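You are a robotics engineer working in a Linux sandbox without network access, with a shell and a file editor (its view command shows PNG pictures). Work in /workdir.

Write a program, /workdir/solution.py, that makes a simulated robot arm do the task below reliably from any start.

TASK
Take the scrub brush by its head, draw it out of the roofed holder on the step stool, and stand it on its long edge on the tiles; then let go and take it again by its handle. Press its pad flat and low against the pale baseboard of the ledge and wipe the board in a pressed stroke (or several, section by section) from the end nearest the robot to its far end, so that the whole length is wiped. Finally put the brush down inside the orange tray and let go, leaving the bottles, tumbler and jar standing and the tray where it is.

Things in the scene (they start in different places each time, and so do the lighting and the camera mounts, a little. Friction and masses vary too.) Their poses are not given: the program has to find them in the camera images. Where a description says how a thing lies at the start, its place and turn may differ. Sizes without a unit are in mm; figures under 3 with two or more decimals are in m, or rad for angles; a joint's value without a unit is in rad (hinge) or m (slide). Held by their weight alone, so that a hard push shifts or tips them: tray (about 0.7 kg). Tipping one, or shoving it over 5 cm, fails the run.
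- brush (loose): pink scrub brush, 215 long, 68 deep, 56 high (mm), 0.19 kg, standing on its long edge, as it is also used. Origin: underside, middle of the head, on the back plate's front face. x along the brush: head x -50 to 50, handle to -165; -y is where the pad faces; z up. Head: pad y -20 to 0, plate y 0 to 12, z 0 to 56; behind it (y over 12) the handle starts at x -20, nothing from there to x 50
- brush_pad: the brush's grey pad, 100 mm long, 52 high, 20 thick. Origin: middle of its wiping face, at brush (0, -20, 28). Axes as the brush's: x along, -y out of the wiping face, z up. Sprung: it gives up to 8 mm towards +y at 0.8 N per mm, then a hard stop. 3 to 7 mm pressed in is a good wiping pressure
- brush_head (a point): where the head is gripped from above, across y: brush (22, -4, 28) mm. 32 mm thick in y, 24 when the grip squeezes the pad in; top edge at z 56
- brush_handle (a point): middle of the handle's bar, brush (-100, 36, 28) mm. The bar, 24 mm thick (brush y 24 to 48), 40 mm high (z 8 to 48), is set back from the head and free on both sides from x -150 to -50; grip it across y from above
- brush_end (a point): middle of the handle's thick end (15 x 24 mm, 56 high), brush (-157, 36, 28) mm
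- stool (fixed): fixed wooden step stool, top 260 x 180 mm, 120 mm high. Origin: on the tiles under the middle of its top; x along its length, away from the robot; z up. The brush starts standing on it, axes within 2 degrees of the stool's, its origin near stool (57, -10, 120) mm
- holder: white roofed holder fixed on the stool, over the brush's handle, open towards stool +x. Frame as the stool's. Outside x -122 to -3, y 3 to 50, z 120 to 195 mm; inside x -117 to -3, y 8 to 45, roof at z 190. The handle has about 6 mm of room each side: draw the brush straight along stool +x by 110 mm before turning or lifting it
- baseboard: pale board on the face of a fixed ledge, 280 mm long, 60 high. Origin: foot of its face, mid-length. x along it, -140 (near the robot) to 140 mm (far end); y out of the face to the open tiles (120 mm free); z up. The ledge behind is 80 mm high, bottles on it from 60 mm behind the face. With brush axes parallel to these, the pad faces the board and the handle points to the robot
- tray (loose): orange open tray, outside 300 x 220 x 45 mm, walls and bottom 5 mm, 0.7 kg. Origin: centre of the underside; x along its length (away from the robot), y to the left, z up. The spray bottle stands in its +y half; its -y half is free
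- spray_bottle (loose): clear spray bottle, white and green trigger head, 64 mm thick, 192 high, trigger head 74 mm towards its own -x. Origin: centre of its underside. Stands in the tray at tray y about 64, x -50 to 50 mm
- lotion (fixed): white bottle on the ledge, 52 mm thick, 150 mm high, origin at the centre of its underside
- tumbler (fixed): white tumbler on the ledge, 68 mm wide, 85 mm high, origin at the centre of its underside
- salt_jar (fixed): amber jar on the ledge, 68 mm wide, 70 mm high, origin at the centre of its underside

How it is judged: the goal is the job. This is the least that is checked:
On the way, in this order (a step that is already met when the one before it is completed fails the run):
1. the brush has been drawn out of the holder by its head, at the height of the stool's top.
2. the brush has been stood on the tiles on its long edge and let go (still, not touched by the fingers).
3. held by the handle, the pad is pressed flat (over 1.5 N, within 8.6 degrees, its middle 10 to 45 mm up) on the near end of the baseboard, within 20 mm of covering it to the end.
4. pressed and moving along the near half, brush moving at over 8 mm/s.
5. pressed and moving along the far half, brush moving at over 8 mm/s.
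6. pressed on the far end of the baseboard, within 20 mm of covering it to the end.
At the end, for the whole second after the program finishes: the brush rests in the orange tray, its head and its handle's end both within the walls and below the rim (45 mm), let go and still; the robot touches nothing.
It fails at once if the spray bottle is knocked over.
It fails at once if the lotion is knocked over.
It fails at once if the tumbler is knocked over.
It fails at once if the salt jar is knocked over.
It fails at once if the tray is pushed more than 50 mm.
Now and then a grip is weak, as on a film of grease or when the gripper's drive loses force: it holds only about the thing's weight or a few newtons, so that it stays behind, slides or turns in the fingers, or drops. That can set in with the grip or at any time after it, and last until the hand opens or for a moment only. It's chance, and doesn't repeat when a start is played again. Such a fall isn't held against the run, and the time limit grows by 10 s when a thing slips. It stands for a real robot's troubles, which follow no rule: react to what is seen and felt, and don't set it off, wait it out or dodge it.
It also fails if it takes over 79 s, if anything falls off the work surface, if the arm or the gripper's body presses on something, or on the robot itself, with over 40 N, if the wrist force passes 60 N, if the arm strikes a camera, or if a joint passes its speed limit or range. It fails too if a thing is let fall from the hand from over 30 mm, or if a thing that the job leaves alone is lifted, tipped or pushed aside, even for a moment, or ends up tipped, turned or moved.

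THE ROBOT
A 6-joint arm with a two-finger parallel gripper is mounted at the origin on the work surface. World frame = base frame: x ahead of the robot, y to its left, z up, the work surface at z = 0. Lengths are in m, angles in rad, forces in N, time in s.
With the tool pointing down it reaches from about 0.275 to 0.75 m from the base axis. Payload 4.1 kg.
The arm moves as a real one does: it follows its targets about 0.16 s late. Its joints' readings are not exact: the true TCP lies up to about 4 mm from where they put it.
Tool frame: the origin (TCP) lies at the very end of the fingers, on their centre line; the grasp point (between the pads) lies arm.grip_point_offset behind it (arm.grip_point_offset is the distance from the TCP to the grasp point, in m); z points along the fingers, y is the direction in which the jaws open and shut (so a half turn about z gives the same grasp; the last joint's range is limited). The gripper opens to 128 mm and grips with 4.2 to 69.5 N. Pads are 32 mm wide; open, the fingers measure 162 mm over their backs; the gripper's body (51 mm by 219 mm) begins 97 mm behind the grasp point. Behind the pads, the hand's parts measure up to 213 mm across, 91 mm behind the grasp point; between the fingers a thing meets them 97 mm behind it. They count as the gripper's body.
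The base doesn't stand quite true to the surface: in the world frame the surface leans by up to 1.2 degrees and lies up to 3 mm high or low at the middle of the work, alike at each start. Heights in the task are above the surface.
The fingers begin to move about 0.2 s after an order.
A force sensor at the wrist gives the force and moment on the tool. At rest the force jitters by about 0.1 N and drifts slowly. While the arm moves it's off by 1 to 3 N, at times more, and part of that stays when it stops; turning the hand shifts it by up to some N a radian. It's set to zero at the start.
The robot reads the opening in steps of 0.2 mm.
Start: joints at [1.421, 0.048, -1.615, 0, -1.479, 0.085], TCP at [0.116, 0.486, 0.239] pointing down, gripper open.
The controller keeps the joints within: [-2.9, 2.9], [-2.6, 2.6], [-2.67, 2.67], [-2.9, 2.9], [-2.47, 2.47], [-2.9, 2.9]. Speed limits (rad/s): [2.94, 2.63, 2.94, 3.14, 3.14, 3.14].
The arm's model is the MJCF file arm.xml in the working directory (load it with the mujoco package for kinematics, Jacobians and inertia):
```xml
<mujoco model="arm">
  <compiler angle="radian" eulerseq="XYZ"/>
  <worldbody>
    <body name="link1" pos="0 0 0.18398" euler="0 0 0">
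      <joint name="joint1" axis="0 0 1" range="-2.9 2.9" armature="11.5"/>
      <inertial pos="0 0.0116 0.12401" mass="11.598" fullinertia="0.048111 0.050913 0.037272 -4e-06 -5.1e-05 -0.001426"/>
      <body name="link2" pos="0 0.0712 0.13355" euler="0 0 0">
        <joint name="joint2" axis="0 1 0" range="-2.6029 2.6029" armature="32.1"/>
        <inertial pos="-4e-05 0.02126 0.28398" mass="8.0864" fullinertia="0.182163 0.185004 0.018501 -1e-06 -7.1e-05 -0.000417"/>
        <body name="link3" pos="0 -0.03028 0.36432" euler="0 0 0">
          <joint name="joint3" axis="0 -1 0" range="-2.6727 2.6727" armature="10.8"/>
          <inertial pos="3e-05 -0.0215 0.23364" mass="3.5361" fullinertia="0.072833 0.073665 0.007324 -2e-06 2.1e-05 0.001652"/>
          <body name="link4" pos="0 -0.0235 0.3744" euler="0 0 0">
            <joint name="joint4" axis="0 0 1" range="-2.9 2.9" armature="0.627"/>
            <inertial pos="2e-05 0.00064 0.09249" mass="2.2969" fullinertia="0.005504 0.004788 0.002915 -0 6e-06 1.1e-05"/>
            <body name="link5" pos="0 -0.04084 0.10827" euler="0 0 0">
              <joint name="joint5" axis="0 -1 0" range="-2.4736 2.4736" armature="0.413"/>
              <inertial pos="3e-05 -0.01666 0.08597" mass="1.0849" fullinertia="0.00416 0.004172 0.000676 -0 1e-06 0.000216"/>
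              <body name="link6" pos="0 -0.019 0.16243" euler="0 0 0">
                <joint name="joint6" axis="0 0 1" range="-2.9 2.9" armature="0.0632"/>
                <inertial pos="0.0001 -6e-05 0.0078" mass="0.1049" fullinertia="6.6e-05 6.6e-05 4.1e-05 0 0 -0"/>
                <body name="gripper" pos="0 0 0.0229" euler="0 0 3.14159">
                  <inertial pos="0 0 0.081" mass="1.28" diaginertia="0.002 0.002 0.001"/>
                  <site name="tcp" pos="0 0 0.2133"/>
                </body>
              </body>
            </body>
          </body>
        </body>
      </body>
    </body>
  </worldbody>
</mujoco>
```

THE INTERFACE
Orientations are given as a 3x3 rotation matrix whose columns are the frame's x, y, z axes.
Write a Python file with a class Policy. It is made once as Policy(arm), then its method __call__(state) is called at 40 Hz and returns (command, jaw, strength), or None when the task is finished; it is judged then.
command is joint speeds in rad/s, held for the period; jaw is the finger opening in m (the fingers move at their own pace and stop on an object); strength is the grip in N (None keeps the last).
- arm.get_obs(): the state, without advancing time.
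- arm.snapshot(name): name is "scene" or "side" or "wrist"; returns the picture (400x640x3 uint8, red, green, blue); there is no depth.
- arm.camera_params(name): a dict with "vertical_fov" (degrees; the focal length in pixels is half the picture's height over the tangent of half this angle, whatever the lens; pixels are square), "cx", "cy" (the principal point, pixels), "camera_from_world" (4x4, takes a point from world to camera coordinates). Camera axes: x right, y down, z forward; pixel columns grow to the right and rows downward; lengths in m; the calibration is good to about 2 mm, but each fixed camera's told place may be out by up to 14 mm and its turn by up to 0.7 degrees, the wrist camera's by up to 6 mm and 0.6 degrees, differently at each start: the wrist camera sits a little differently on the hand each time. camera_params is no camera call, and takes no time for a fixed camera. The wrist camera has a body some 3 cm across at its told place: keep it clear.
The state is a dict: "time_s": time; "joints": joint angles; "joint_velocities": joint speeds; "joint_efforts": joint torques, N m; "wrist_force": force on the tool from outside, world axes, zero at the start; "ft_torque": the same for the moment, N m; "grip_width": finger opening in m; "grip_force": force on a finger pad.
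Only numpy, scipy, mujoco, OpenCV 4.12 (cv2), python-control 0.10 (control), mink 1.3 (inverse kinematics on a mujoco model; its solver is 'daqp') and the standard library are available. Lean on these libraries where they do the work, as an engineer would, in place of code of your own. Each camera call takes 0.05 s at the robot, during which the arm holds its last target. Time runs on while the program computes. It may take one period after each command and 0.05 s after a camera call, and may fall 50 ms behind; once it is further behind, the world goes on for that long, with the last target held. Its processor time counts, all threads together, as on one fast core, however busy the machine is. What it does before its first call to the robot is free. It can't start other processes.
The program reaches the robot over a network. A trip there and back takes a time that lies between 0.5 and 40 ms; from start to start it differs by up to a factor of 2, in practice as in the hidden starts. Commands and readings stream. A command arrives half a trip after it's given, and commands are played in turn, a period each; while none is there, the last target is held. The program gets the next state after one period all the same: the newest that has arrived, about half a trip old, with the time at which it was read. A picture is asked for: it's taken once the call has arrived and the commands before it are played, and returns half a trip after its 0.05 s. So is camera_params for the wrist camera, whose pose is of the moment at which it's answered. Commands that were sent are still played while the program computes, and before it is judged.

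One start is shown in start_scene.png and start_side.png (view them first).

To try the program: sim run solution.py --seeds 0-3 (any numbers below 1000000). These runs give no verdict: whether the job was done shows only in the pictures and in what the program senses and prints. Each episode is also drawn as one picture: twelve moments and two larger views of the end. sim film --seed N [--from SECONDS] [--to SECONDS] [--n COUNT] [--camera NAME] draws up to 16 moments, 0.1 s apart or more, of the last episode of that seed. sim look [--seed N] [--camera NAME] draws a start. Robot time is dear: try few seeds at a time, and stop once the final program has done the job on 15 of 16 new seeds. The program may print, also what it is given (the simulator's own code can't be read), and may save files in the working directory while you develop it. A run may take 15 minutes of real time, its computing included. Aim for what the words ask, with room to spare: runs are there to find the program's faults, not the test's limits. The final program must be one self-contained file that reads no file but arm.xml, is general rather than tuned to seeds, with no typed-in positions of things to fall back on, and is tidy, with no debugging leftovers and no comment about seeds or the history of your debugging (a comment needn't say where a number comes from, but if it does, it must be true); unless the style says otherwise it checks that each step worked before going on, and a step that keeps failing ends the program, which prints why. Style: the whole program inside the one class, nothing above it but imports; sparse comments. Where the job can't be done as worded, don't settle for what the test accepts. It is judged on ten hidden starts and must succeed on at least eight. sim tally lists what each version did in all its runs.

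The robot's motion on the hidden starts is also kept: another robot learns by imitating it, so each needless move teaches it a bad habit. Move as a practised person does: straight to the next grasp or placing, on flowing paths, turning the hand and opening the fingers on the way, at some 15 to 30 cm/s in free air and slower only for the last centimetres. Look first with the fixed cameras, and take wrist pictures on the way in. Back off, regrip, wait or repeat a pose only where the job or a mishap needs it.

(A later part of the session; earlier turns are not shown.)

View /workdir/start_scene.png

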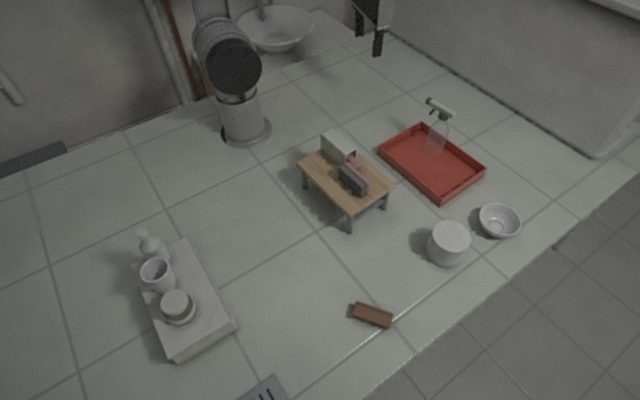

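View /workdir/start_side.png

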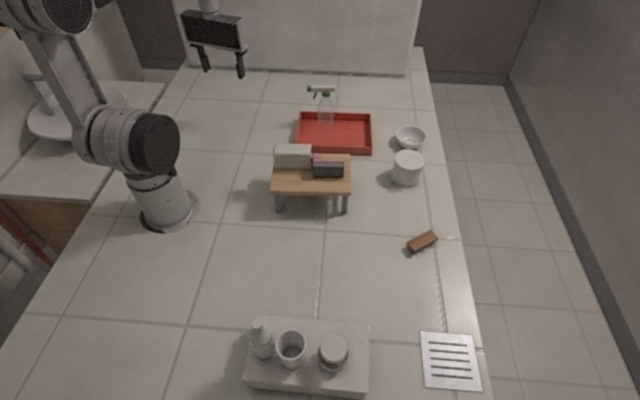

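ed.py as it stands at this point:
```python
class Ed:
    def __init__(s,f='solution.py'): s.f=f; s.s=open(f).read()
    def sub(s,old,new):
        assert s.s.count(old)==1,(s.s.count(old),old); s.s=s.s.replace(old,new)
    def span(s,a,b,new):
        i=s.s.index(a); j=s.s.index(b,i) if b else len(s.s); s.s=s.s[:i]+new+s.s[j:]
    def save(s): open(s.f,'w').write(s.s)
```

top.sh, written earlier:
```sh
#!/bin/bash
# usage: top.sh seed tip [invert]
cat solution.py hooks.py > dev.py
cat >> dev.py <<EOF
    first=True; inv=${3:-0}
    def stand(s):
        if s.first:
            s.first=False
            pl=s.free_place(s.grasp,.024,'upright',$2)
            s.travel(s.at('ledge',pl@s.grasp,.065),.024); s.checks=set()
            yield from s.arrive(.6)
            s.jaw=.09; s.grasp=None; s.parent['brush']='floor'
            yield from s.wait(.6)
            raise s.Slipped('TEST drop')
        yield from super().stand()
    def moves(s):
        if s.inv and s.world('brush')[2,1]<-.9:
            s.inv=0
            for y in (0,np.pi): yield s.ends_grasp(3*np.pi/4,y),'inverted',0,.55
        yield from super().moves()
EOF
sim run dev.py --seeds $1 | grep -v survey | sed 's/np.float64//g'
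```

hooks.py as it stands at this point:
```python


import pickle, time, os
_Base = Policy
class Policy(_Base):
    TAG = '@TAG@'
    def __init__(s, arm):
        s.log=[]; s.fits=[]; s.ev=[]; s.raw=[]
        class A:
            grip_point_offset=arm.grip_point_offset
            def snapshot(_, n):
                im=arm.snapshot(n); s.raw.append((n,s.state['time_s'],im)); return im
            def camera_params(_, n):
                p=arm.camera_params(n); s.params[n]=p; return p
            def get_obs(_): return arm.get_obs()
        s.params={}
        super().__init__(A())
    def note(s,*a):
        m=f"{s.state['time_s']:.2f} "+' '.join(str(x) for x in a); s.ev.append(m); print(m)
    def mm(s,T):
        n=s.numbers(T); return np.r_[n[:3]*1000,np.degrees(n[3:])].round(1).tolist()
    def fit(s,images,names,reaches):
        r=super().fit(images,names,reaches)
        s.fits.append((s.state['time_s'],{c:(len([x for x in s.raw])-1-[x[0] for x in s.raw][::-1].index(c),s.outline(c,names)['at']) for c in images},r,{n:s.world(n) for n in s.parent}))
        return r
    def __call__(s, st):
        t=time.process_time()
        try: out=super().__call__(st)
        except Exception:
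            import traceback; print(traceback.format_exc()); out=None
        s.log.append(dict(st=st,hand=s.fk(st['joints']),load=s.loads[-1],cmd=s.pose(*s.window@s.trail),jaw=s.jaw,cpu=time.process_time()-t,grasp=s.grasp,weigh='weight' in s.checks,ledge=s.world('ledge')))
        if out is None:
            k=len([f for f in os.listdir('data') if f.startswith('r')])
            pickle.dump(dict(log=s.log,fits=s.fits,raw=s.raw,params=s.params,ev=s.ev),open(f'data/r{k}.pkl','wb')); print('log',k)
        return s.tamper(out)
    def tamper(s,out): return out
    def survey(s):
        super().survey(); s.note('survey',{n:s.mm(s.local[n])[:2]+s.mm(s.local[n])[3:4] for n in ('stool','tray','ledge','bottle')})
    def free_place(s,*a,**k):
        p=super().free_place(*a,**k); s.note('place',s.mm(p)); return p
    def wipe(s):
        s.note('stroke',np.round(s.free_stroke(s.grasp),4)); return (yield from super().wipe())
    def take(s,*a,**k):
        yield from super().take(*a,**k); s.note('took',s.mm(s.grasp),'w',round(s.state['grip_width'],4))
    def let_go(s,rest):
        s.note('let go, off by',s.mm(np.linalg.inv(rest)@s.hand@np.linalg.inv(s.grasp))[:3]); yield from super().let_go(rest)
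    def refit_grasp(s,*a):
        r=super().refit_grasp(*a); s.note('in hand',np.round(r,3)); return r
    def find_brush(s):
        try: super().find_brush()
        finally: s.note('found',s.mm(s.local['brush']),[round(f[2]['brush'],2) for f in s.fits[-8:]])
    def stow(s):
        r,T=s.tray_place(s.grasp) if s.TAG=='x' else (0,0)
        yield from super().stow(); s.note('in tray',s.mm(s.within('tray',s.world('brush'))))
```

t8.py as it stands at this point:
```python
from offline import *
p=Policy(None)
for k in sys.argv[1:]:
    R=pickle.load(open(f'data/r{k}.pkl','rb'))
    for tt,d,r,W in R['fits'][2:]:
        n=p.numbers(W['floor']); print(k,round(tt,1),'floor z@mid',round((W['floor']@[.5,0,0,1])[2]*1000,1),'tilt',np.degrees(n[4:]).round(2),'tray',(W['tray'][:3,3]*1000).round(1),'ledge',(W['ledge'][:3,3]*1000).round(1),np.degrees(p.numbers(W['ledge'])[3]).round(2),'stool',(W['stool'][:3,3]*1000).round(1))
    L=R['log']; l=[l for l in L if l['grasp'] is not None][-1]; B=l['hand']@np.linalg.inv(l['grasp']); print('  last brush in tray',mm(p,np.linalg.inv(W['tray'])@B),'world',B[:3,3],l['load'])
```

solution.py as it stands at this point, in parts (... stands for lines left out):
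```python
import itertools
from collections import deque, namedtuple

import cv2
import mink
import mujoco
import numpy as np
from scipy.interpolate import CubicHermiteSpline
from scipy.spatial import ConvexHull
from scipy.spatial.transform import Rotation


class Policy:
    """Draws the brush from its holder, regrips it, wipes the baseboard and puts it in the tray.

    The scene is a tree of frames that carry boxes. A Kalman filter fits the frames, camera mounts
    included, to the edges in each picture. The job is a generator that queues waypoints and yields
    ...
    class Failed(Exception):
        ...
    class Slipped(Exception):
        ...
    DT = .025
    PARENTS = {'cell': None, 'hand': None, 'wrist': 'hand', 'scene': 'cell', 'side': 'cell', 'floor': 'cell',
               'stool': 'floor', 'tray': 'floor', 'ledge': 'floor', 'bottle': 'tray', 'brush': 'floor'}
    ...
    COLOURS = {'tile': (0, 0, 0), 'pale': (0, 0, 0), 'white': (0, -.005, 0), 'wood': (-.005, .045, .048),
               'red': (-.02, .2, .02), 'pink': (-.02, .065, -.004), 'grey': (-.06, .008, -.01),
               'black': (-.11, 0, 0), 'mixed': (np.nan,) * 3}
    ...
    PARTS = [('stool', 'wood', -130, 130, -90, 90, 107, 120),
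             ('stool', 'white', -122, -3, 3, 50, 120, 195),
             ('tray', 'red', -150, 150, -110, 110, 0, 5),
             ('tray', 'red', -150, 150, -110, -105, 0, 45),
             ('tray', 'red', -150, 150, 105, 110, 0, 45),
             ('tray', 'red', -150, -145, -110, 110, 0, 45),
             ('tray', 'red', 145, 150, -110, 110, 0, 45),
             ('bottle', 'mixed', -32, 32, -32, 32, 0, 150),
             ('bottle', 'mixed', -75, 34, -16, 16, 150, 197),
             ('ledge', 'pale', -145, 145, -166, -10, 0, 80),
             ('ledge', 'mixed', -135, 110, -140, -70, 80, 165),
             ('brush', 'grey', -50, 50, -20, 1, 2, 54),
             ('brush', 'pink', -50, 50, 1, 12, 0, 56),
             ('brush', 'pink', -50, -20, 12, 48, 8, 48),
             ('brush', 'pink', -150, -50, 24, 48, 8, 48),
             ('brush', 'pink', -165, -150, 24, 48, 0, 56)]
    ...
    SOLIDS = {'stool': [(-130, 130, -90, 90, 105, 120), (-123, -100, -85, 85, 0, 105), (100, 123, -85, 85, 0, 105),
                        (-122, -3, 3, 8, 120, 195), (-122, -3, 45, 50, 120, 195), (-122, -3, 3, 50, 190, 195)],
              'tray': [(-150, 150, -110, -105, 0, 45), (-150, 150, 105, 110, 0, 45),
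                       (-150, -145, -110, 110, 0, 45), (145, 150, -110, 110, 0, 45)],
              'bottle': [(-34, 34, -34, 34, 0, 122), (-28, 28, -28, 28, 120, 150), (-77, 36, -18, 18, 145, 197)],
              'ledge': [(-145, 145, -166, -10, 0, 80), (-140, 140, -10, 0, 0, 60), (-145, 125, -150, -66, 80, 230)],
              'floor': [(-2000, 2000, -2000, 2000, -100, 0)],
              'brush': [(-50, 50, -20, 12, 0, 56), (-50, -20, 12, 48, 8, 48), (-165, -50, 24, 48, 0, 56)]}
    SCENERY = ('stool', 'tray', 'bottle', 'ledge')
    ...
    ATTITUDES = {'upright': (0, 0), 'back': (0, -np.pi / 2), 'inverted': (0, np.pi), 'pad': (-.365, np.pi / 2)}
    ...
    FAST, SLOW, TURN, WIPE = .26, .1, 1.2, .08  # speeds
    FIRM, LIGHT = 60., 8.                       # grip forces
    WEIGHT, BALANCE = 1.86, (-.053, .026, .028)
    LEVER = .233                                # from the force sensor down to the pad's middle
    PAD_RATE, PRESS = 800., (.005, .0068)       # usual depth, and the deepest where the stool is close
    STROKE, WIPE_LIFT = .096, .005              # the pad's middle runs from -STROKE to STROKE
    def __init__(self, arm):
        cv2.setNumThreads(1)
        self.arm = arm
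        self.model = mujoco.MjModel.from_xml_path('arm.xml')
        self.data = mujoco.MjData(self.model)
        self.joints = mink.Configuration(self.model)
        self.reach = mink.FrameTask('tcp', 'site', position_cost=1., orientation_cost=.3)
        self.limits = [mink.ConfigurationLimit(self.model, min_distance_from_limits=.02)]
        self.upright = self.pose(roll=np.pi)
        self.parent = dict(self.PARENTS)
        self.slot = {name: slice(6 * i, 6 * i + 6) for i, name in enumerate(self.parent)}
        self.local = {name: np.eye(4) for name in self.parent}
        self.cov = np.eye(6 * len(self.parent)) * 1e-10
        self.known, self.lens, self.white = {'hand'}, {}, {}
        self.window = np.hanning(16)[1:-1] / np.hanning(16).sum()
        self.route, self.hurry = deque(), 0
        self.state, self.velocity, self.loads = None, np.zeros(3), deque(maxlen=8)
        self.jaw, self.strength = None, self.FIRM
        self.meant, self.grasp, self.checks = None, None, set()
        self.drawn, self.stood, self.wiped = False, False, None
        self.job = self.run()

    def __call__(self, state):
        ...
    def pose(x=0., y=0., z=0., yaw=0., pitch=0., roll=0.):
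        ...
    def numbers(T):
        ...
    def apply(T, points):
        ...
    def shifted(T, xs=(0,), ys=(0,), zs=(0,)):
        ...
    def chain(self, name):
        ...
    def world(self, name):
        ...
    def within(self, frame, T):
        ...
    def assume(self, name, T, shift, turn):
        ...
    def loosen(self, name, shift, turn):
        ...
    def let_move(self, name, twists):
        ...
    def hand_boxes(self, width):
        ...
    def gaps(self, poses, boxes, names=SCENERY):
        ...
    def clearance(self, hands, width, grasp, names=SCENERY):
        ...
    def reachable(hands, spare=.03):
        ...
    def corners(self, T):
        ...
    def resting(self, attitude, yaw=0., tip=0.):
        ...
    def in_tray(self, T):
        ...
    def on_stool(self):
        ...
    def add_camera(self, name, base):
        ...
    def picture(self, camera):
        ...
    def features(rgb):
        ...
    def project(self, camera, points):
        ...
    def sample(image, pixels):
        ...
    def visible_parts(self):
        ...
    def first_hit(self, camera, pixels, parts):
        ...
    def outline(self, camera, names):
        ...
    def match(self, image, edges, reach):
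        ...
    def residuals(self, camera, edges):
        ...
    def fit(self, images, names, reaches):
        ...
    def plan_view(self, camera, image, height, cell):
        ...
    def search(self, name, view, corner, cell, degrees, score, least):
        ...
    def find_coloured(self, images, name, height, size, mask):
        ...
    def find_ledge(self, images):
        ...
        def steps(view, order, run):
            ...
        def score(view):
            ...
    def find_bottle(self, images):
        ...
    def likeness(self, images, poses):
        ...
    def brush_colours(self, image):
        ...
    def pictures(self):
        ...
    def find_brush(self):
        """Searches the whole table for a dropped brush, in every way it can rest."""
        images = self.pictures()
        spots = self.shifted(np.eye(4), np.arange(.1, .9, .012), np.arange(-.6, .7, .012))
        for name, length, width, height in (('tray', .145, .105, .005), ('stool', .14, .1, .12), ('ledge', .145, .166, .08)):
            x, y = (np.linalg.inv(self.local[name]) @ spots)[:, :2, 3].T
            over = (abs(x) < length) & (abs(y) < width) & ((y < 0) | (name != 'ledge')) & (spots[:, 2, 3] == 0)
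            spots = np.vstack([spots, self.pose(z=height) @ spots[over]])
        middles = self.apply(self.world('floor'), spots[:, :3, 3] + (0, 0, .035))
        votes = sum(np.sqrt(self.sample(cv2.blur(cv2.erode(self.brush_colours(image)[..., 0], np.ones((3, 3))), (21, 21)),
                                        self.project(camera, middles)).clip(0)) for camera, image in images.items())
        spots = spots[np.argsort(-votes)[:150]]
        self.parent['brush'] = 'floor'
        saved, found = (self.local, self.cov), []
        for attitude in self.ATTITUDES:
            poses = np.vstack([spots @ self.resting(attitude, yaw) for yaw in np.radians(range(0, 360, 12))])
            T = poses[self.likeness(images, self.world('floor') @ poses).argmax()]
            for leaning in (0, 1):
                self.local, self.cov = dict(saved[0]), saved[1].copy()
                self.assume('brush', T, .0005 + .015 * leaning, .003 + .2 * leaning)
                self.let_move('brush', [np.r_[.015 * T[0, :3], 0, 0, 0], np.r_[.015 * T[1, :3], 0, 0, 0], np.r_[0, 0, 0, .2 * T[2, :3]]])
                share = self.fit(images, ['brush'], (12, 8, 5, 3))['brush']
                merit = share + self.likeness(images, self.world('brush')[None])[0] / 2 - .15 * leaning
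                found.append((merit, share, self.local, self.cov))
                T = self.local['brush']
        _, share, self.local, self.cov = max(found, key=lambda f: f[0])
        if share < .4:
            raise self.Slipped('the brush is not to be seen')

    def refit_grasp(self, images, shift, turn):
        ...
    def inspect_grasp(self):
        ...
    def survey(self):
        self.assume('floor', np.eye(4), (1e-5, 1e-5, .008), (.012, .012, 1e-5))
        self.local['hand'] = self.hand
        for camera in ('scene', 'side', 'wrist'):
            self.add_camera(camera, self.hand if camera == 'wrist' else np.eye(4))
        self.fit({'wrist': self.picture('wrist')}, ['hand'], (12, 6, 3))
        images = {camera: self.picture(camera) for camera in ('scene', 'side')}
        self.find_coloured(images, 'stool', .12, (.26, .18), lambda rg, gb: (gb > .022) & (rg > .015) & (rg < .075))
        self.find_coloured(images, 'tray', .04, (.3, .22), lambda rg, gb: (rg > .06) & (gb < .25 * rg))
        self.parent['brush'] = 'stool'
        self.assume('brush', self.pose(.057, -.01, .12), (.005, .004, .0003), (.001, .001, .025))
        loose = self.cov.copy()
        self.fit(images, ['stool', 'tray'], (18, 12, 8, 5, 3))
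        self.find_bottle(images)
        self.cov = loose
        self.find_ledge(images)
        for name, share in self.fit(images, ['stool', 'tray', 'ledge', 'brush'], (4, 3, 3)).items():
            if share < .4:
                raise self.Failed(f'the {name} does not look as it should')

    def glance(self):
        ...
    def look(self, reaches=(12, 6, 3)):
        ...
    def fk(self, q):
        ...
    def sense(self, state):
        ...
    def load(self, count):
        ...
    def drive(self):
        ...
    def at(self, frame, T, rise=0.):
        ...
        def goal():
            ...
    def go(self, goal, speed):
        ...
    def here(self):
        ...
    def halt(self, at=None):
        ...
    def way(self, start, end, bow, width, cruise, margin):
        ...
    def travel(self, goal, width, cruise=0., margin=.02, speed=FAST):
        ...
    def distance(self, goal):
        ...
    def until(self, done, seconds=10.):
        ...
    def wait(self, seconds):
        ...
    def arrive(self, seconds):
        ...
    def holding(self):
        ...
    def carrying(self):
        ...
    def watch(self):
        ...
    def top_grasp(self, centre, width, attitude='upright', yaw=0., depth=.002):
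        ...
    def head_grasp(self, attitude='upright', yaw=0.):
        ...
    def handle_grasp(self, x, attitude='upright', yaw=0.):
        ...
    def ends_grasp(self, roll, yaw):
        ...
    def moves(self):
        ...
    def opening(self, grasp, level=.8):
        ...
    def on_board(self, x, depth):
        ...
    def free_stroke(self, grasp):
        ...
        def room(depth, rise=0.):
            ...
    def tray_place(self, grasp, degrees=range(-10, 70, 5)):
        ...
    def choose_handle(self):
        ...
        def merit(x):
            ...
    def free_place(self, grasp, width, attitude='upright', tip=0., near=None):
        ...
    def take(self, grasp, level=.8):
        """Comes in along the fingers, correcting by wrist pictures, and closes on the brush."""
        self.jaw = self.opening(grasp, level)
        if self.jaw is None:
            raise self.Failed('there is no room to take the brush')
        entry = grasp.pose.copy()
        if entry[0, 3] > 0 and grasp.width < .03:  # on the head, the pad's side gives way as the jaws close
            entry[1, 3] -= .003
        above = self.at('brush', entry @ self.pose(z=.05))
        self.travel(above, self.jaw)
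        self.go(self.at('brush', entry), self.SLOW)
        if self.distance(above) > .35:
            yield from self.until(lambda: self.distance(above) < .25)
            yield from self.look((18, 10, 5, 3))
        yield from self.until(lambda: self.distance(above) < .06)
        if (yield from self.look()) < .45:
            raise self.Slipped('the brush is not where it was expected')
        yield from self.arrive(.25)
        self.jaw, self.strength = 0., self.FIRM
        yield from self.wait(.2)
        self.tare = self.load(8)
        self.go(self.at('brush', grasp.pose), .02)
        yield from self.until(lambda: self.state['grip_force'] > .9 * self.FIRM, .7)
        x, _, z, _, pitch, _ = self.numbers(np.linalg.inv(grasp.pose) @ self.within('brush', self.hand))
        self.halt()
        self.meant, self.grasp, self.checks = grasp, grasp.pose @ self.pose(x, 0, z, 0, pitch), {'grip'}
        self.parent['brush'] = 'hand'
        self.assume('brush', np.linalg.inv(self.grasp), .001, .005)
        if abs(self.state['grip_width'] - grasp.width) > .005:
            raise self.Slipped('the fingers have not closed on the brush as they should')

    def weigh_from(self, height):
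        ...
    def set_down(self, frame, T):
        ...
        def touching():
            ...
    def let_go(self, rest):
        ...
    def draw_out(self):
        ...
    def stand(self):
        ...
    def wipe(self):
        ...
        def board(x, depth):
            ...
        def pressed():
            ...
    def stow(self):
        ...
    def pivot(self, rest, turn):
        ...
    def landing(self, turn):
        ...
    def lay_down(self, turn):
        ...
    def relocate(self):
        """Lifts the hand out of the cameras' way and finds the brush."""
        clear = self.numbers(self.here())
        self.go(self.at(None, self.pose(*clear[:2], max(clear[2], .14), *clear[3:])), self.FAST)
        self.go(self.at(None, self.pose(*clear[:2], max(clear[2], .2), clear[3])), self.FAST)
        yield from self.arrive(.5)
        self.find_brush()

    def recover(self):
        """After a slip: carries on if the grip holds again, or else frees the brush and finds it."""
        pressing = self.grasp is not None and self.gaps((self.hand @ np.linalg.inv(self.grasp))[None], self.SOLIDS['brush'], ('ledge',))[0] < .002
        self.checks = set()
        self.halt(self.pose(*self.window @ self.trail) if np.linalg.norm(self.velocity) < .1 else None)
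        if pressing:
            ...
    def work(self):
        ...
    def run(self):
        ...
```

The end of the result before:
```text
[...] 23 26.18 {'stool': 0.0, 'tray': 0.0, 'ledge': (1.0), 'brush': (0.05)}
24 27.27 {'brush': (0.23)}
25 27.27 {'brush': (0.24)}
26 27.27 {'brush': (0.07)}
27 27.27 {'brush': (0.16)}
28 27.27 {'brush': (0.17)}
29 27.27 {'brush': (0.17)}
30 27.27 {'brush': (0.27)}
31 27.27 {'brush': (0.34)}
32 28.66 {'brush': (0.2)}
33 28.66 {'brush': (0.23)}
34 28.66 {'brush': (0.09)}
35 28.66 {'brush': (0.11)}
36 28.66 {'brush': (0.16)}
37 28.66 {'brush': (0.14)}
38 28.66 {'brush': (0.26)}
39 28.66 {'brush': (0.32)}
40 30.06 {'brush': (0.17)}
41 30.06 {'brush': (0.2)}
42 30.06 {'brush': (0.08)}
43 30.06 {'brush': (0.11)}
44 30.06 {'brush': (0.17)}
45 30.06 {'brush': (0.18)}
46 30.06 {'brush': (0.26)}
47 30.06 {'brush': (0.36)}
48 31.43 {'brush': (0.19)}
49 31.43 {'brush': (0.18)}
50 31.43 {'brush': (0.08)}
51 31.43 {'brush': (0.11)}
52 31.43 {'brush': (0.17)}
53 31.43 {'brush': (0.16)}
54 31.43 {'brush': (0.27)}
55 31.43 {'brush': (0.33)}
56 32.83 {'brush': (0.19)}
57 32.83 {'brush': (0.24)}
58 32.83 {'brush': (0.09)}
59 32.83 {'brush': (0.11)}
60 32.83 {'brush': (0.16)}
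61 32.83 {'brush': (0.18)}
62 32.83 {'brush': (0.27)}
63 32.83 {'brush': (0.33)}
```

```bash
cd /workdir && python -c "
import pickle,numpy as np
R=pickle.load(open('data/r20.pkl','rb'))
for l in R['log']:
    t=l['st']['time_s']
    if 23.9<t<27.5 and round(t/.025)%3==0: print(round(t,2),round(l['jaw'],4),round(l['st']['grip_width'],4),round(l['st']['grip_force'],1),np.round(l['hand'][:3,3]*1000),np.round(l['st']['wrist_force'],1))
"; sim film --seed 15 --from 23.5 --to 26.5 --n 12 --camera side
```

```text
23.93 0.0 0.0996 60.0 [ 264. -294.   36.] [-0.  -0.1 -1.3]
24.0 0.0 0.0996 60.0 [ 264. -294.   35.] [-0.2  0.2 -1.5]
24.07 0.0 0.0996 60.0 [ 264. -294.   35.] [-0.1 -0.1 -1.6]
24.15 0.127 0.0996 60.0 [ 264. -294.   34.] [ 0.8 -1.2  6.6]
24.23 0.127 0.0996 60.0 [ 264. -294.   34.] [ 1.3 -1.  10.8]
24.3 0.127 0.0996 60.0 [ 264. -294.   34.] [-1.2  0.7  4.7]
24.38 0.127 0.0996 60.0 [ 264. -294.   34.] [-0.9  0.9  3.5]
24.45 0.127 0.1081 0.0 [ 264. -294.   34.] [-0.2 -0.   0.3]
24.52 0.056 0.1213 0.0 [ 264. -295.   34.] [-0.2  0.2  0.4]
24.6 0.056 0.1258 0.0 [ 264. -295.   34.] [-0.2 -0.1  0.4]
24.68 0.056 0.1267 0.0 [ 264. -295.   34.] [-0.2  0.3  0.3]
24.75 0.056 0.127 0.0 [ 264. -295.   34.] [-0.   0.4 -0.5]
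24.82 0.056 0.1185 0.0 [ 264. -297.   37.] [-0.3  0.4 -0.8]
24.9 0.056 0.1041 0.0 [ 264. -300.   42.] [ 0.1  0.7 -0.1]
24.98 0.056 0.0991 60.0 [ 265. -307.   48.] [-0.   0.5 -2.3]
25.05 0.056 0.0991 60.0 [ 267. -315.   57.] [ 0.3 -0.2 -1.3]
25.12 0.056 0.0991 60.0 [ 267. -321.   66.] [ 0.6 -1.7 -2.2]
25.2 0.056 0.0991 60.0 [ 266. -323.   76.] [ 1.5 -1.  -1.5]
25.27 0.056 0.0991 60.0 [ 262. -322.   87.] [ 1.3 -0.1 -1.6]
25.35 0.056 0.0991 60.0 [ 257. -320.   97.] [-0.2 -0.8 -0.6]
25.43 0.056 0.0991 60.0 [ 250. -316.  104.] [-0.4  0.5  0.5]
25.5 0.056 0.0991 60.0 [ 243. -313.  109.] [-0.7  0.1 -0.3]
25.57 0.056 0.0991 60.0 [ 237. -310.  111.] [-0.3  0.1 -0.6]
25.65 0.056 0.0991 60.0 [ 231. -307.  112.] [-0.4 -0.4 -2.1]
25.73 0.056 0.0991 60.0 [ 225. -303.  113.] [-0.4 -0.9 -2.6]
25.8 0.056 0.0991 60.0 [ 220. -300.  113.] [ 0.1 -0.2 -0.6]
25.88 0.056 0.0991 60.0 [ 214. -297.  113.] [-0.6 -0.  -1.1]
25.95 0.056 0.0991 60.0 [ 208. -294.  113.] [ 0.3 -0.2 -2.2]
26.02 0.056 0.0991 60.0 [ 202. -291.  113.] [-0.2 -0.1 -0.5]
26.1 0.056 0.0991 60.0 [ 196. -288.  112.] [-0.  -0.1 -0.2]
26.26 0.056 0.0991 60.0 [ 185. -281.  112.] [-0.1  1.  -1.5]
26.33 0.056 0.0991 60.0 [ 181. -280.  112.] [ 0.6 -0.6 -1.2]
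26.41 0.056 0.0991 60.0 [ 175. -278.  112.] [-0.4 -1.6 -2.7]
26.48 0.056 0.0991 60.0 [ 170. -273.  116.] [-0.1  0.3 -3.9]
26.56 0.056 0.0991 60.0 [ 167. -269.  127.] [-0.4  0.7 -3.1]
26.63 0.056 0.0991 60.0 [ 166. -270.  144.] [-0.4  0.2 -2.5]
26.71 0.056 0.0991 60.0 [ 166. -272.  164.] [-0.2 -0.6 -1.2]
26.78 0.056 0.0991 60.0 [ 168. -274.  182.] [ 0.2 -0.1  0.1]
26.86 0.056 0.0991 60.0 [ 169. -275.  195.] [ 0.9 -0.6  0.8]
26.93 0.056 0.0991 60.0 [ 169. -275.  201.] [ 0.6 -0.4  0.1]
27.01 0.056 0.0991 60.0 [ 168. -274.  201.] [ 0.4  0.4 -1.7]
picture: /workdir/pics/part_3_15.png
```

```bash
cd /workdir && cp solution.py data/solution_before_tidy.txt && cat > e30.py <<'EOF'
from ed import Ed
e=Ed()
e.sub('''        self.jaw = self.opening(grasp, level)
        if self.jaw is None:
''','''        width = self.opening(grasp, level)
        if width is None:
''')
e.sub('''        self.travel(above, self.jaw)
        self.go(self.at('brush', entry), self.SLOW)
''','''        self.travel(above, width)
        self.go(self.at('brush', entry), self.SLOW)
        if width != self.jaw:
            yield from self.until(lambda: self.gaps(self.hand[None], self.hand_boxes(0), ('brush',))[0] > 0, 1.)
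            self.jaw = width
''')
e.sub('''        """Searches the whole table for a dropped brush, in every way it can rest."""''',
      '''        """Searches the whole table for a dropped brush, in every way it can rest. Returns whether it is seen."""''')
e.sub('''        if share < .4:
            raise self.Slipped('the brush is not to be seen')
''','''        return share > .4
''')
e.sub('''        yield from self.arrive(.5)
        self.find_brush()
''','''        yield from self.arrive(.5)
        if self.find_brush():
            return
        swing = self.pose(yaw=.6 if clear[1] < .1 else -.6)  # the arm may be hiding it
        self.travel(self.at(None, swing @ self.here()), self.jaw)
        yield from self.arrive(.5)
        if not self.find_brush():
            raise self.Slipped('the brush is not to be seen')
''')
e.sub('from scipy.spatial.transform import Rotation\n','')
e.sub('''        self.route, self.hurry = deque(), 0
        self.state, self.velocity, self.loads = None, np.zeros(3), deque(maxlen=8)
        self.jaw, self.strength = None, self.FIRM
        self.meant, self.grasp, self.checks = None, None, set()
''','''        self.route, self.trail, self.hurry = deque(), None, 0
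        self.state, self.hand, self.velocity = None, None, np.zeros(3)
        self.loads, self.tare = deque(maxlen=8), np.zeros(6)
        self.jaw, self.strength = None, self.FIRM
        self.meant, self.grasp, self.checks = None, None, set()
        self.handle, self.errand = None, None
''')
e.save()
EOF
python e30.py; grep -n "Rotation" solution.py; awk 'length>120{print NR": "length}' solution.py; python -m pyflakes solution.py 2>&1 | head
sed -i 's/try: super().find_brush()/try: return super().find_brush()/' hooks.py
./top.sh 15 1.15 1
```

```text
389:            M = cv2.getRotationMatrix2D((view.shape[1] / 2, view.shape[0] / 2), -float(angle), 1)
186: 121
194: 122
381: 123
414: 131
436: 127
438: 123
482: 125
487: 122
498: 137
507: 126
570: 132
617: 125
651: 123
652: 121
659: 152
809: 122
888: 123
1056: 146
1120: 124
seed 15: ran (31.86 s, 1.12 s of it while the program computed)
  peaks (forces smoothed over 0.04 s; joint_speed as a share of its limit): {'wrist_N': 18.61, 'joint_speed': 0.48}
  printed:
    4.06 took [20.4, 0.0, 26.7, 0.0, -0.1, 0.0] w 0.0231
    5.23 place [-258.0, -22.6, 18.3, 0.0, -0.0, 65.9]
    At 9.4 s TEST drop.
    11.34 found [266.8, -270.4, 4.1, 12.6, 2.1, -17.6] [(0.57), (0.89), (0.42), (0.41), (0.22), (0.32), (0.28), (0.46)]
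    13.63 took [21.1, 0.0, 27.1, 0.0, -0.2, 0.0] w 0.0231
    13.63 place [-93.0, 72.0, 0.0, 0.0, -0.0, 0.0]
    16.08 let go, off by [1.4, -0.5, 1.8]
    18.62 took [-106.5, 36.0, 27.3, 0.0, -0.2, 0.0] w 0.0238
    18.62 stroke [-0.096  -0.096   0.096   0.096   0.0933]
    24.23 in hand [ 0.579  0.002  0.002 -0.002]
    27.22 in hand [ 0.642  0.002  0.001 -0.002]
    28.99 let go, off by [1.0, 0.1, 0.9]
    30.49 in tray [70.2, -19.0, 5.1, 29.9, 0.0, 0.1]
    Done.
    log 22
seed 15 drawn, picture: /workdir/pics/film_64_15.png
1 run
```

```bash
cd /workdir && sed -i "s/pl=s.free_place(s.grasp,.024,'upright',\$2)/pl=s.free_place(s.grasp,.024,'upright',\$2,near=s.world('ledge')@s.pose(-.17,.11))/; s/pl@s.grasp,.04)/pl@s.grasp,.02)/" top.sh && ./top.sh 15 -1.0 1
```

```text
seed 15: ran (27.29 s, 1.11 s of it while the program computed)
  peaks (forces smoothed over 0.04 s; joint_speed as a share of its limit): {'wrist_N': 12.62, 'joint_speed': 0.51}
  printed:
    4.08 took [20.5, 0.0, 26.7, 0.0, -0.1, 0.0] w 0.0229
    5.28 place [-260.9, -45.9, 40.4, -22.9, -0.0, -57.3]
    At 8.8 s TEST drop.
    10.59 found [286.8, -314.6, -0.0, -21.3, -0.0, -0.0] [(0.96), (0.96), (0.27), (0.34), (0.23), (0.26), (0.27), (0.35)]
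    13.06 took [-106.6, 36.0, 27.2, 0.0, -0.2, 0.0] w 0.0238
    13.06 stroke [-0.096  -0.096   0.096   0.096   0.0948]
    19.82 in hand [ 0.655 -0.003  0.001  0.015]
    22.86 in hand [ 0.959 -0.003 -0.    -0.008]
    24.48 let go, off by [1.0, 0.1, 2.0]
    25.98 in tray [67.2, -18.5, 5.4, 30.3, 0.0, 0.1]
    Done.
    log 23
seed 15 drawn, picture: /workdir/pics/film_65_15.png
1 run
```

```bash
cd /workdir && cat solution.py hooks.py > dev.py && cat >> dev.py <<'EOF'
    todo=None
    def work(s):
        if s.todo is None:
            s.todo=[(np.pi/4,'back'),(3*np.pi/4,'inverted')]
            s.errand=['upright',0]
            yield from s.draw_out(); yield from s.stand(); yield from s.relocate(); s.stood=False
        yield from super().work() if not s.todo else s.mess()
    def mess(s):
        for _ in range(5):
            if not s.todo: break
            yield from s.stand()
        s.stood=False
        yield from super().work()
    def moves(s):
        if s.todo:
            r,a=s.todo[0]
            for y in (0,np.pi):
                g=s.ends_grasp(r,y)
                if s.opening(g,.55):
                    s.todo.pop(0); s.note('TEST to',a); yield g,a,0,.55
            att='upright' if a=='back' else 'back'
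            yield s.head_grasp(att,0),att,0,.8
        yield from super().moves()
    def free_place(s,grasp,width,attitude='upright',tip=0.,near=None):
        if s.todo and attitude=='upright': near=s.world('ledge')@s.pose(-.15,.17)
        return super().free_place(grasp,width,attitude,tip,near)
EOF
sim run dev.py --seeds 15 | sed 's/np.float64//g'
```

```text
seed 15: ran (50.53 s, 1.12 s of it while the program computed)
  peaks (forces smoothed over 0.04 s; joint_speed as a share of its limit): {'wrist_N': 19.58, 'joint_speed': 0.33}
  printed:
    0.25 survey {'stool': [471.4, 160.1, -16.8], 'tray': [480.8, 425.8, 4.4], 'ledge': [528.1, -209.8, 5.4], 'bottle': [29.0, 61.0, -5.7]}
    4.08 took [20.5, 0.0, 26.7, 0.0, -0.1, 0.0] w 0.0229
    8.33 let go, off by [0.9, -0.1, 0.2]
    10.27 found [391.2, -89.4, -0.1, 4.9, -0.0, 0.0] [(0.93), (0.94), (0.38), (0.4), (0.45), (0.45), (0.37), (0.47)]
    12.53 took [21.1, 0.0, 27.1, 0.0, -0.1, 0.0] w 0.0231
    14.65 let go, off by [0.9, -0.1, -0.0]
    16.56 took [21.3, 0.0, 27.2, 0.0, -0.2, 0.0] w 0.0231
    18.71 let go, off by [0.9, -0.2, -0.2]
    20.62 took [21.3, 0.0, 27.2, 0.0, -0.2, 0.0] w 0.0231
    22.77 let go, off by [0.9, -0.2, -0.1]
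    24.67 took [21.3, 0.0, 27.2, 0.0, -0.2, 0.0] w 0.0231
    26.79 let go, off by [0.9, -0.2, -0.0]
    28.69 took [21.4, 0.0, 27.2, 0.0, -0.2, 0.0] w 0.0231
    30.84 let go, off by [0.9, -0.2, -0.1]
    32.75 took [21.3, 0.0, 27.2, 0.0, -0.2, 0.0] w 0.0231
    34.88 let go, off by [0.9, -0.2, -0.0]
    37.41 took [-106.4, 36.0, 27.2, 0.0, -0.2, 0.0] w 0.0238
    37.41 stroke [-0.096  -0.096   0.096   0.096   0.0956]
    42.81 in hand [ 0.625 -0.004  0.001  0.007]
    45.84 in hand [0.66  0.002 0.    0.013]
    47.64 let go, off by [0.9, 0.1, 0.6]
    49.15 in tray [69.8, -19.6, 5.0, 30.2, 0.0, 0.1]
    Done.
    log 24
seed 15 drawn, picture: /workdir/pics/film_66_15.png
1 run
```

```bash
cd /workdir && python - <<'EOF'
s=open('dev.py').read()
s=s.replace("        if s.todo and attitude=='upright': near=s.world('ledge')@s.pose(-.15,.17)\n","        if s.todo and attitude=='upright': grasp,width=s.ends_grasp(np.pi/4,0).pose,.1\n")
s=s.replace("            att='upright' if a=='back' else 'back'\n            yield s.head_grasp(att,0),att,0,.8\n","            s.note('TEST cannot',a); s.todo=[]\n")
open('dev.py','w').write(s)
EOF
sim run dev.py --seeds 15 | sed 's/np.float64//g'
```

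```text
seed 15: ran (47.18 s, 1.8 s of it while the program computed)
  peaks (forces smoothed over 0.04 s; joint_speed as a share of its limit): {'wrist_N': 6.1, 'joint_speed': 0.67}
  printed:
    0.25 survey {'stool': [471.4, 160.1, -16.8], 'tray': [480.8, 425.8, 4.4], 'ledge': [528.1, -209.8, 5.4], 'bottle': [29.0, 61.0, -5.7]}
    4.06 took [20.4, 0.0, 26.7, 0.0, -0.1, 0.0] w 0.0231
    9.11 let go, off by [0.7, -0.6, 0.6]
    11.02 found [259.6, -283.8, -0.1, 5.4, -0.0, 0.0] [(0.9), (0.92), (0.24), (0.24), (0.23), (0.27), (0.25), (0.35)]
    11.02 TEST to back
    14.32 took [-0.0, -2.2, 25.5, -270.0, -44.9, 0.0] w 0.0996
    17.24 let go, off by [2.8, -8.9, 0.5]
    19.50 found [421.2, -197.1, 48.1, 4.4, 0.0, -90.0] [(0.2), (0.19), (0.78), (0.8), (0.28), (0.32), (0.31), (0.31)]
    19.50 TEST cannot inverted
    21.98 took [-0.0, -1.8, 25.2, -270.0, -45.0, 0.0] w 0.0996
    25.07 let go, off by [0.6, -1.0, 3.8]
    28.56 took [20.8, 0.0, 27.3, 0.0, -0.1, 0.0] w 0.0229
    31.38 let go, off by [1.0, -0.4, 0.7]
    33.94 took [-106.5, 36.0, 27.2, 0.0, -0.2, 0.0] w 0.0238
    33.94 stroke [-0.096 -0.096  0.096  0.096  0.093]
    39.57 in hand [0.509 0.002 0.003 0.014]
    42.57 in hand [ 0.679  0.002  0.001 -0.001]
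    44.29 let go, off by [0.9, 0.1, 1.2]
    45.80 in tray [69.5, -19.4, 5.0, 29.9, 0.0, 0.1]
    Done.
    log 25
seed 15 drawn, picture: /workdir/pics/film_67_15.png
1 run
```

```bash
cd /workdir && cat > t15.py <<'EOF'
import pickle,numpy as np,cv2,re
for k in range(26):
    R=pickle.load(open(f'data/r{k}.pkl','rb'))
    print(k,[re.sub(r'\s+',' ',e) for e in R['ev'] if 'in hand' in e])
R=pickle.load(open('data/r25.pkl','rb')); I=[]
for f in R['fits']:
    if f[0]>39 and list(f[2])==['brush']:
        i,o=f[1]['wrist']; im=cv2.resize(R['raw'][i][2],None,fx=2,fy=2)
        for a in o: cv2.circle(im,tuple(np.int32(a*2+1)),2,(0,255,255),-1)
        I.append(im[300:])
cv2.imwrite('m1.png',np.vstack(I)[...,::-1])
EOF
python t15.py
```

View /workdir/m1.png

```text
0 []
1 []
2 []
3 []
4 []
5 []
6 ['16.37 in hand [ 0.632 -0. 0.003 0.002]', '19.15 in hand [ 0.827 -0.001 0. -0.001]']
7 ['17.90 in hand [0.714 0.001 0.003 0.016]', '20.83 in hand [ 0.982 -0. 0.003 0.009]']
8 ['18.75 in hand [ 0.667 0.003 -0.001 -0.045]', '21.88 in hand [ 0.783 0.001 0.001 -0.012]']
9 ['5.34 in hand [ 0.194 -0.06 -0.037 1.07 ]']
10 ['7.80 in hand [ 0.654 -0.009 0.012 1.485]']
11 ['16.37 in hand [ 0.852 -0.001 0.004 0.014]']
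12 ['5.37 in hand [ 0.794 0.003 -0.003 0.034]', '5.37 in hand [ 0.7 -0.001 -0.003 0.031]', '21.27 in hand [ 0.81 -0.003 0.002 0.006]', '24.23 in hand [ 0.849 -0.004 0.001 0.007]']
13 ['7.77 in hand [ 0.316 -0.007 0.002 -0.058]', '7.77 in hand [ 0.677 -0.009 0.012 1.486]', '24.89 in hand [ 0.743 -0. 0.003 -0.053]', '27.72 in hand [ 0.831 -0.001 0.003 -0.026]']
14 ['16.37 in hand [ 0.857 0.001 0.001 -0.027]', '16.37 in hand [ 0.844 -0. 0.002 -0.015]', '26.04 in hand [ 0.648 0. -0.001 -0.001]', '28.96 in hand [ 0.962 0.001 -0.001 -0.006]']
15 ['8.21 in hand [ 0.189 0.008 -0.004 -0.036]', '8.21 in hand [0.291 0.004 0.046 0.319]', '18.27 in hand [ 0.596 -0.001 0.002 -0.006]', '21.19 in hand [ 0.897 -0.001 0. -0.014]']
16 ['12.53 in hand [ 0.877 -0. 0.003 0.001]', '12.53 in hand [ 0.878 -0.001 0.004 0.018]', '18.38 in hand [ 0.733 -0. 0.002 -0.007]', '19.79 in hand [ 0.162 0. -0. 0.145]', '19.79 in hand [ 0.184 0.019 0.026 -1.477]', '31.52 in hand [ 0.927 -0. 0.001 -0.018]']
17 ['16.68 in hand [ 0.727 -0. 0. -0.023]', '19.27 in hand [ 0.166 -0. 0.004 -0.008]', '19.27 in hand [ 0.86 0.003 0.003 -0.634]', '26.67 in hand [ 0.432 0.001 0.008 -0.098]', '26.67 in hand [ 0.412 0.002 0.02 -0.104]', '31.93 in hand [ 0.982 0.001 -0. -0.022]']
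18 []
19 ['25.63 in hand [ 0.685 0. 0. -0.019]', '28.68 in hand [ 0.774 -0.001 0.001 0.019]']
20 []
21 ['24.19 in hand [ 0.814 0.001 -0. -0.009]', '27.10 in hand [ 0.8 0. -0.001 -0.013]']
22 ['24.23 in hand [ 0.579 0.002 0.002 -0.002]', '27.22 in hand [ 0.642 0.002 0.001 -0.002]']
23 ['19.82 in hand [ 0.655 -0.003 0.001 0.015]', '22.86 in hand [ 0.959 -0.003 -0. -0.008]']
24 ['42.81 in hand [ 0.625 -0.004 0.001 0.007]', '45.84 in hand [0.66 0.002 0. 0.013]']
25 ['39.57 in hand [0.509 0.002 0.003 0.014]', '42.57 in hand [ 0.679 0.002 0.001 -0.001]']
```

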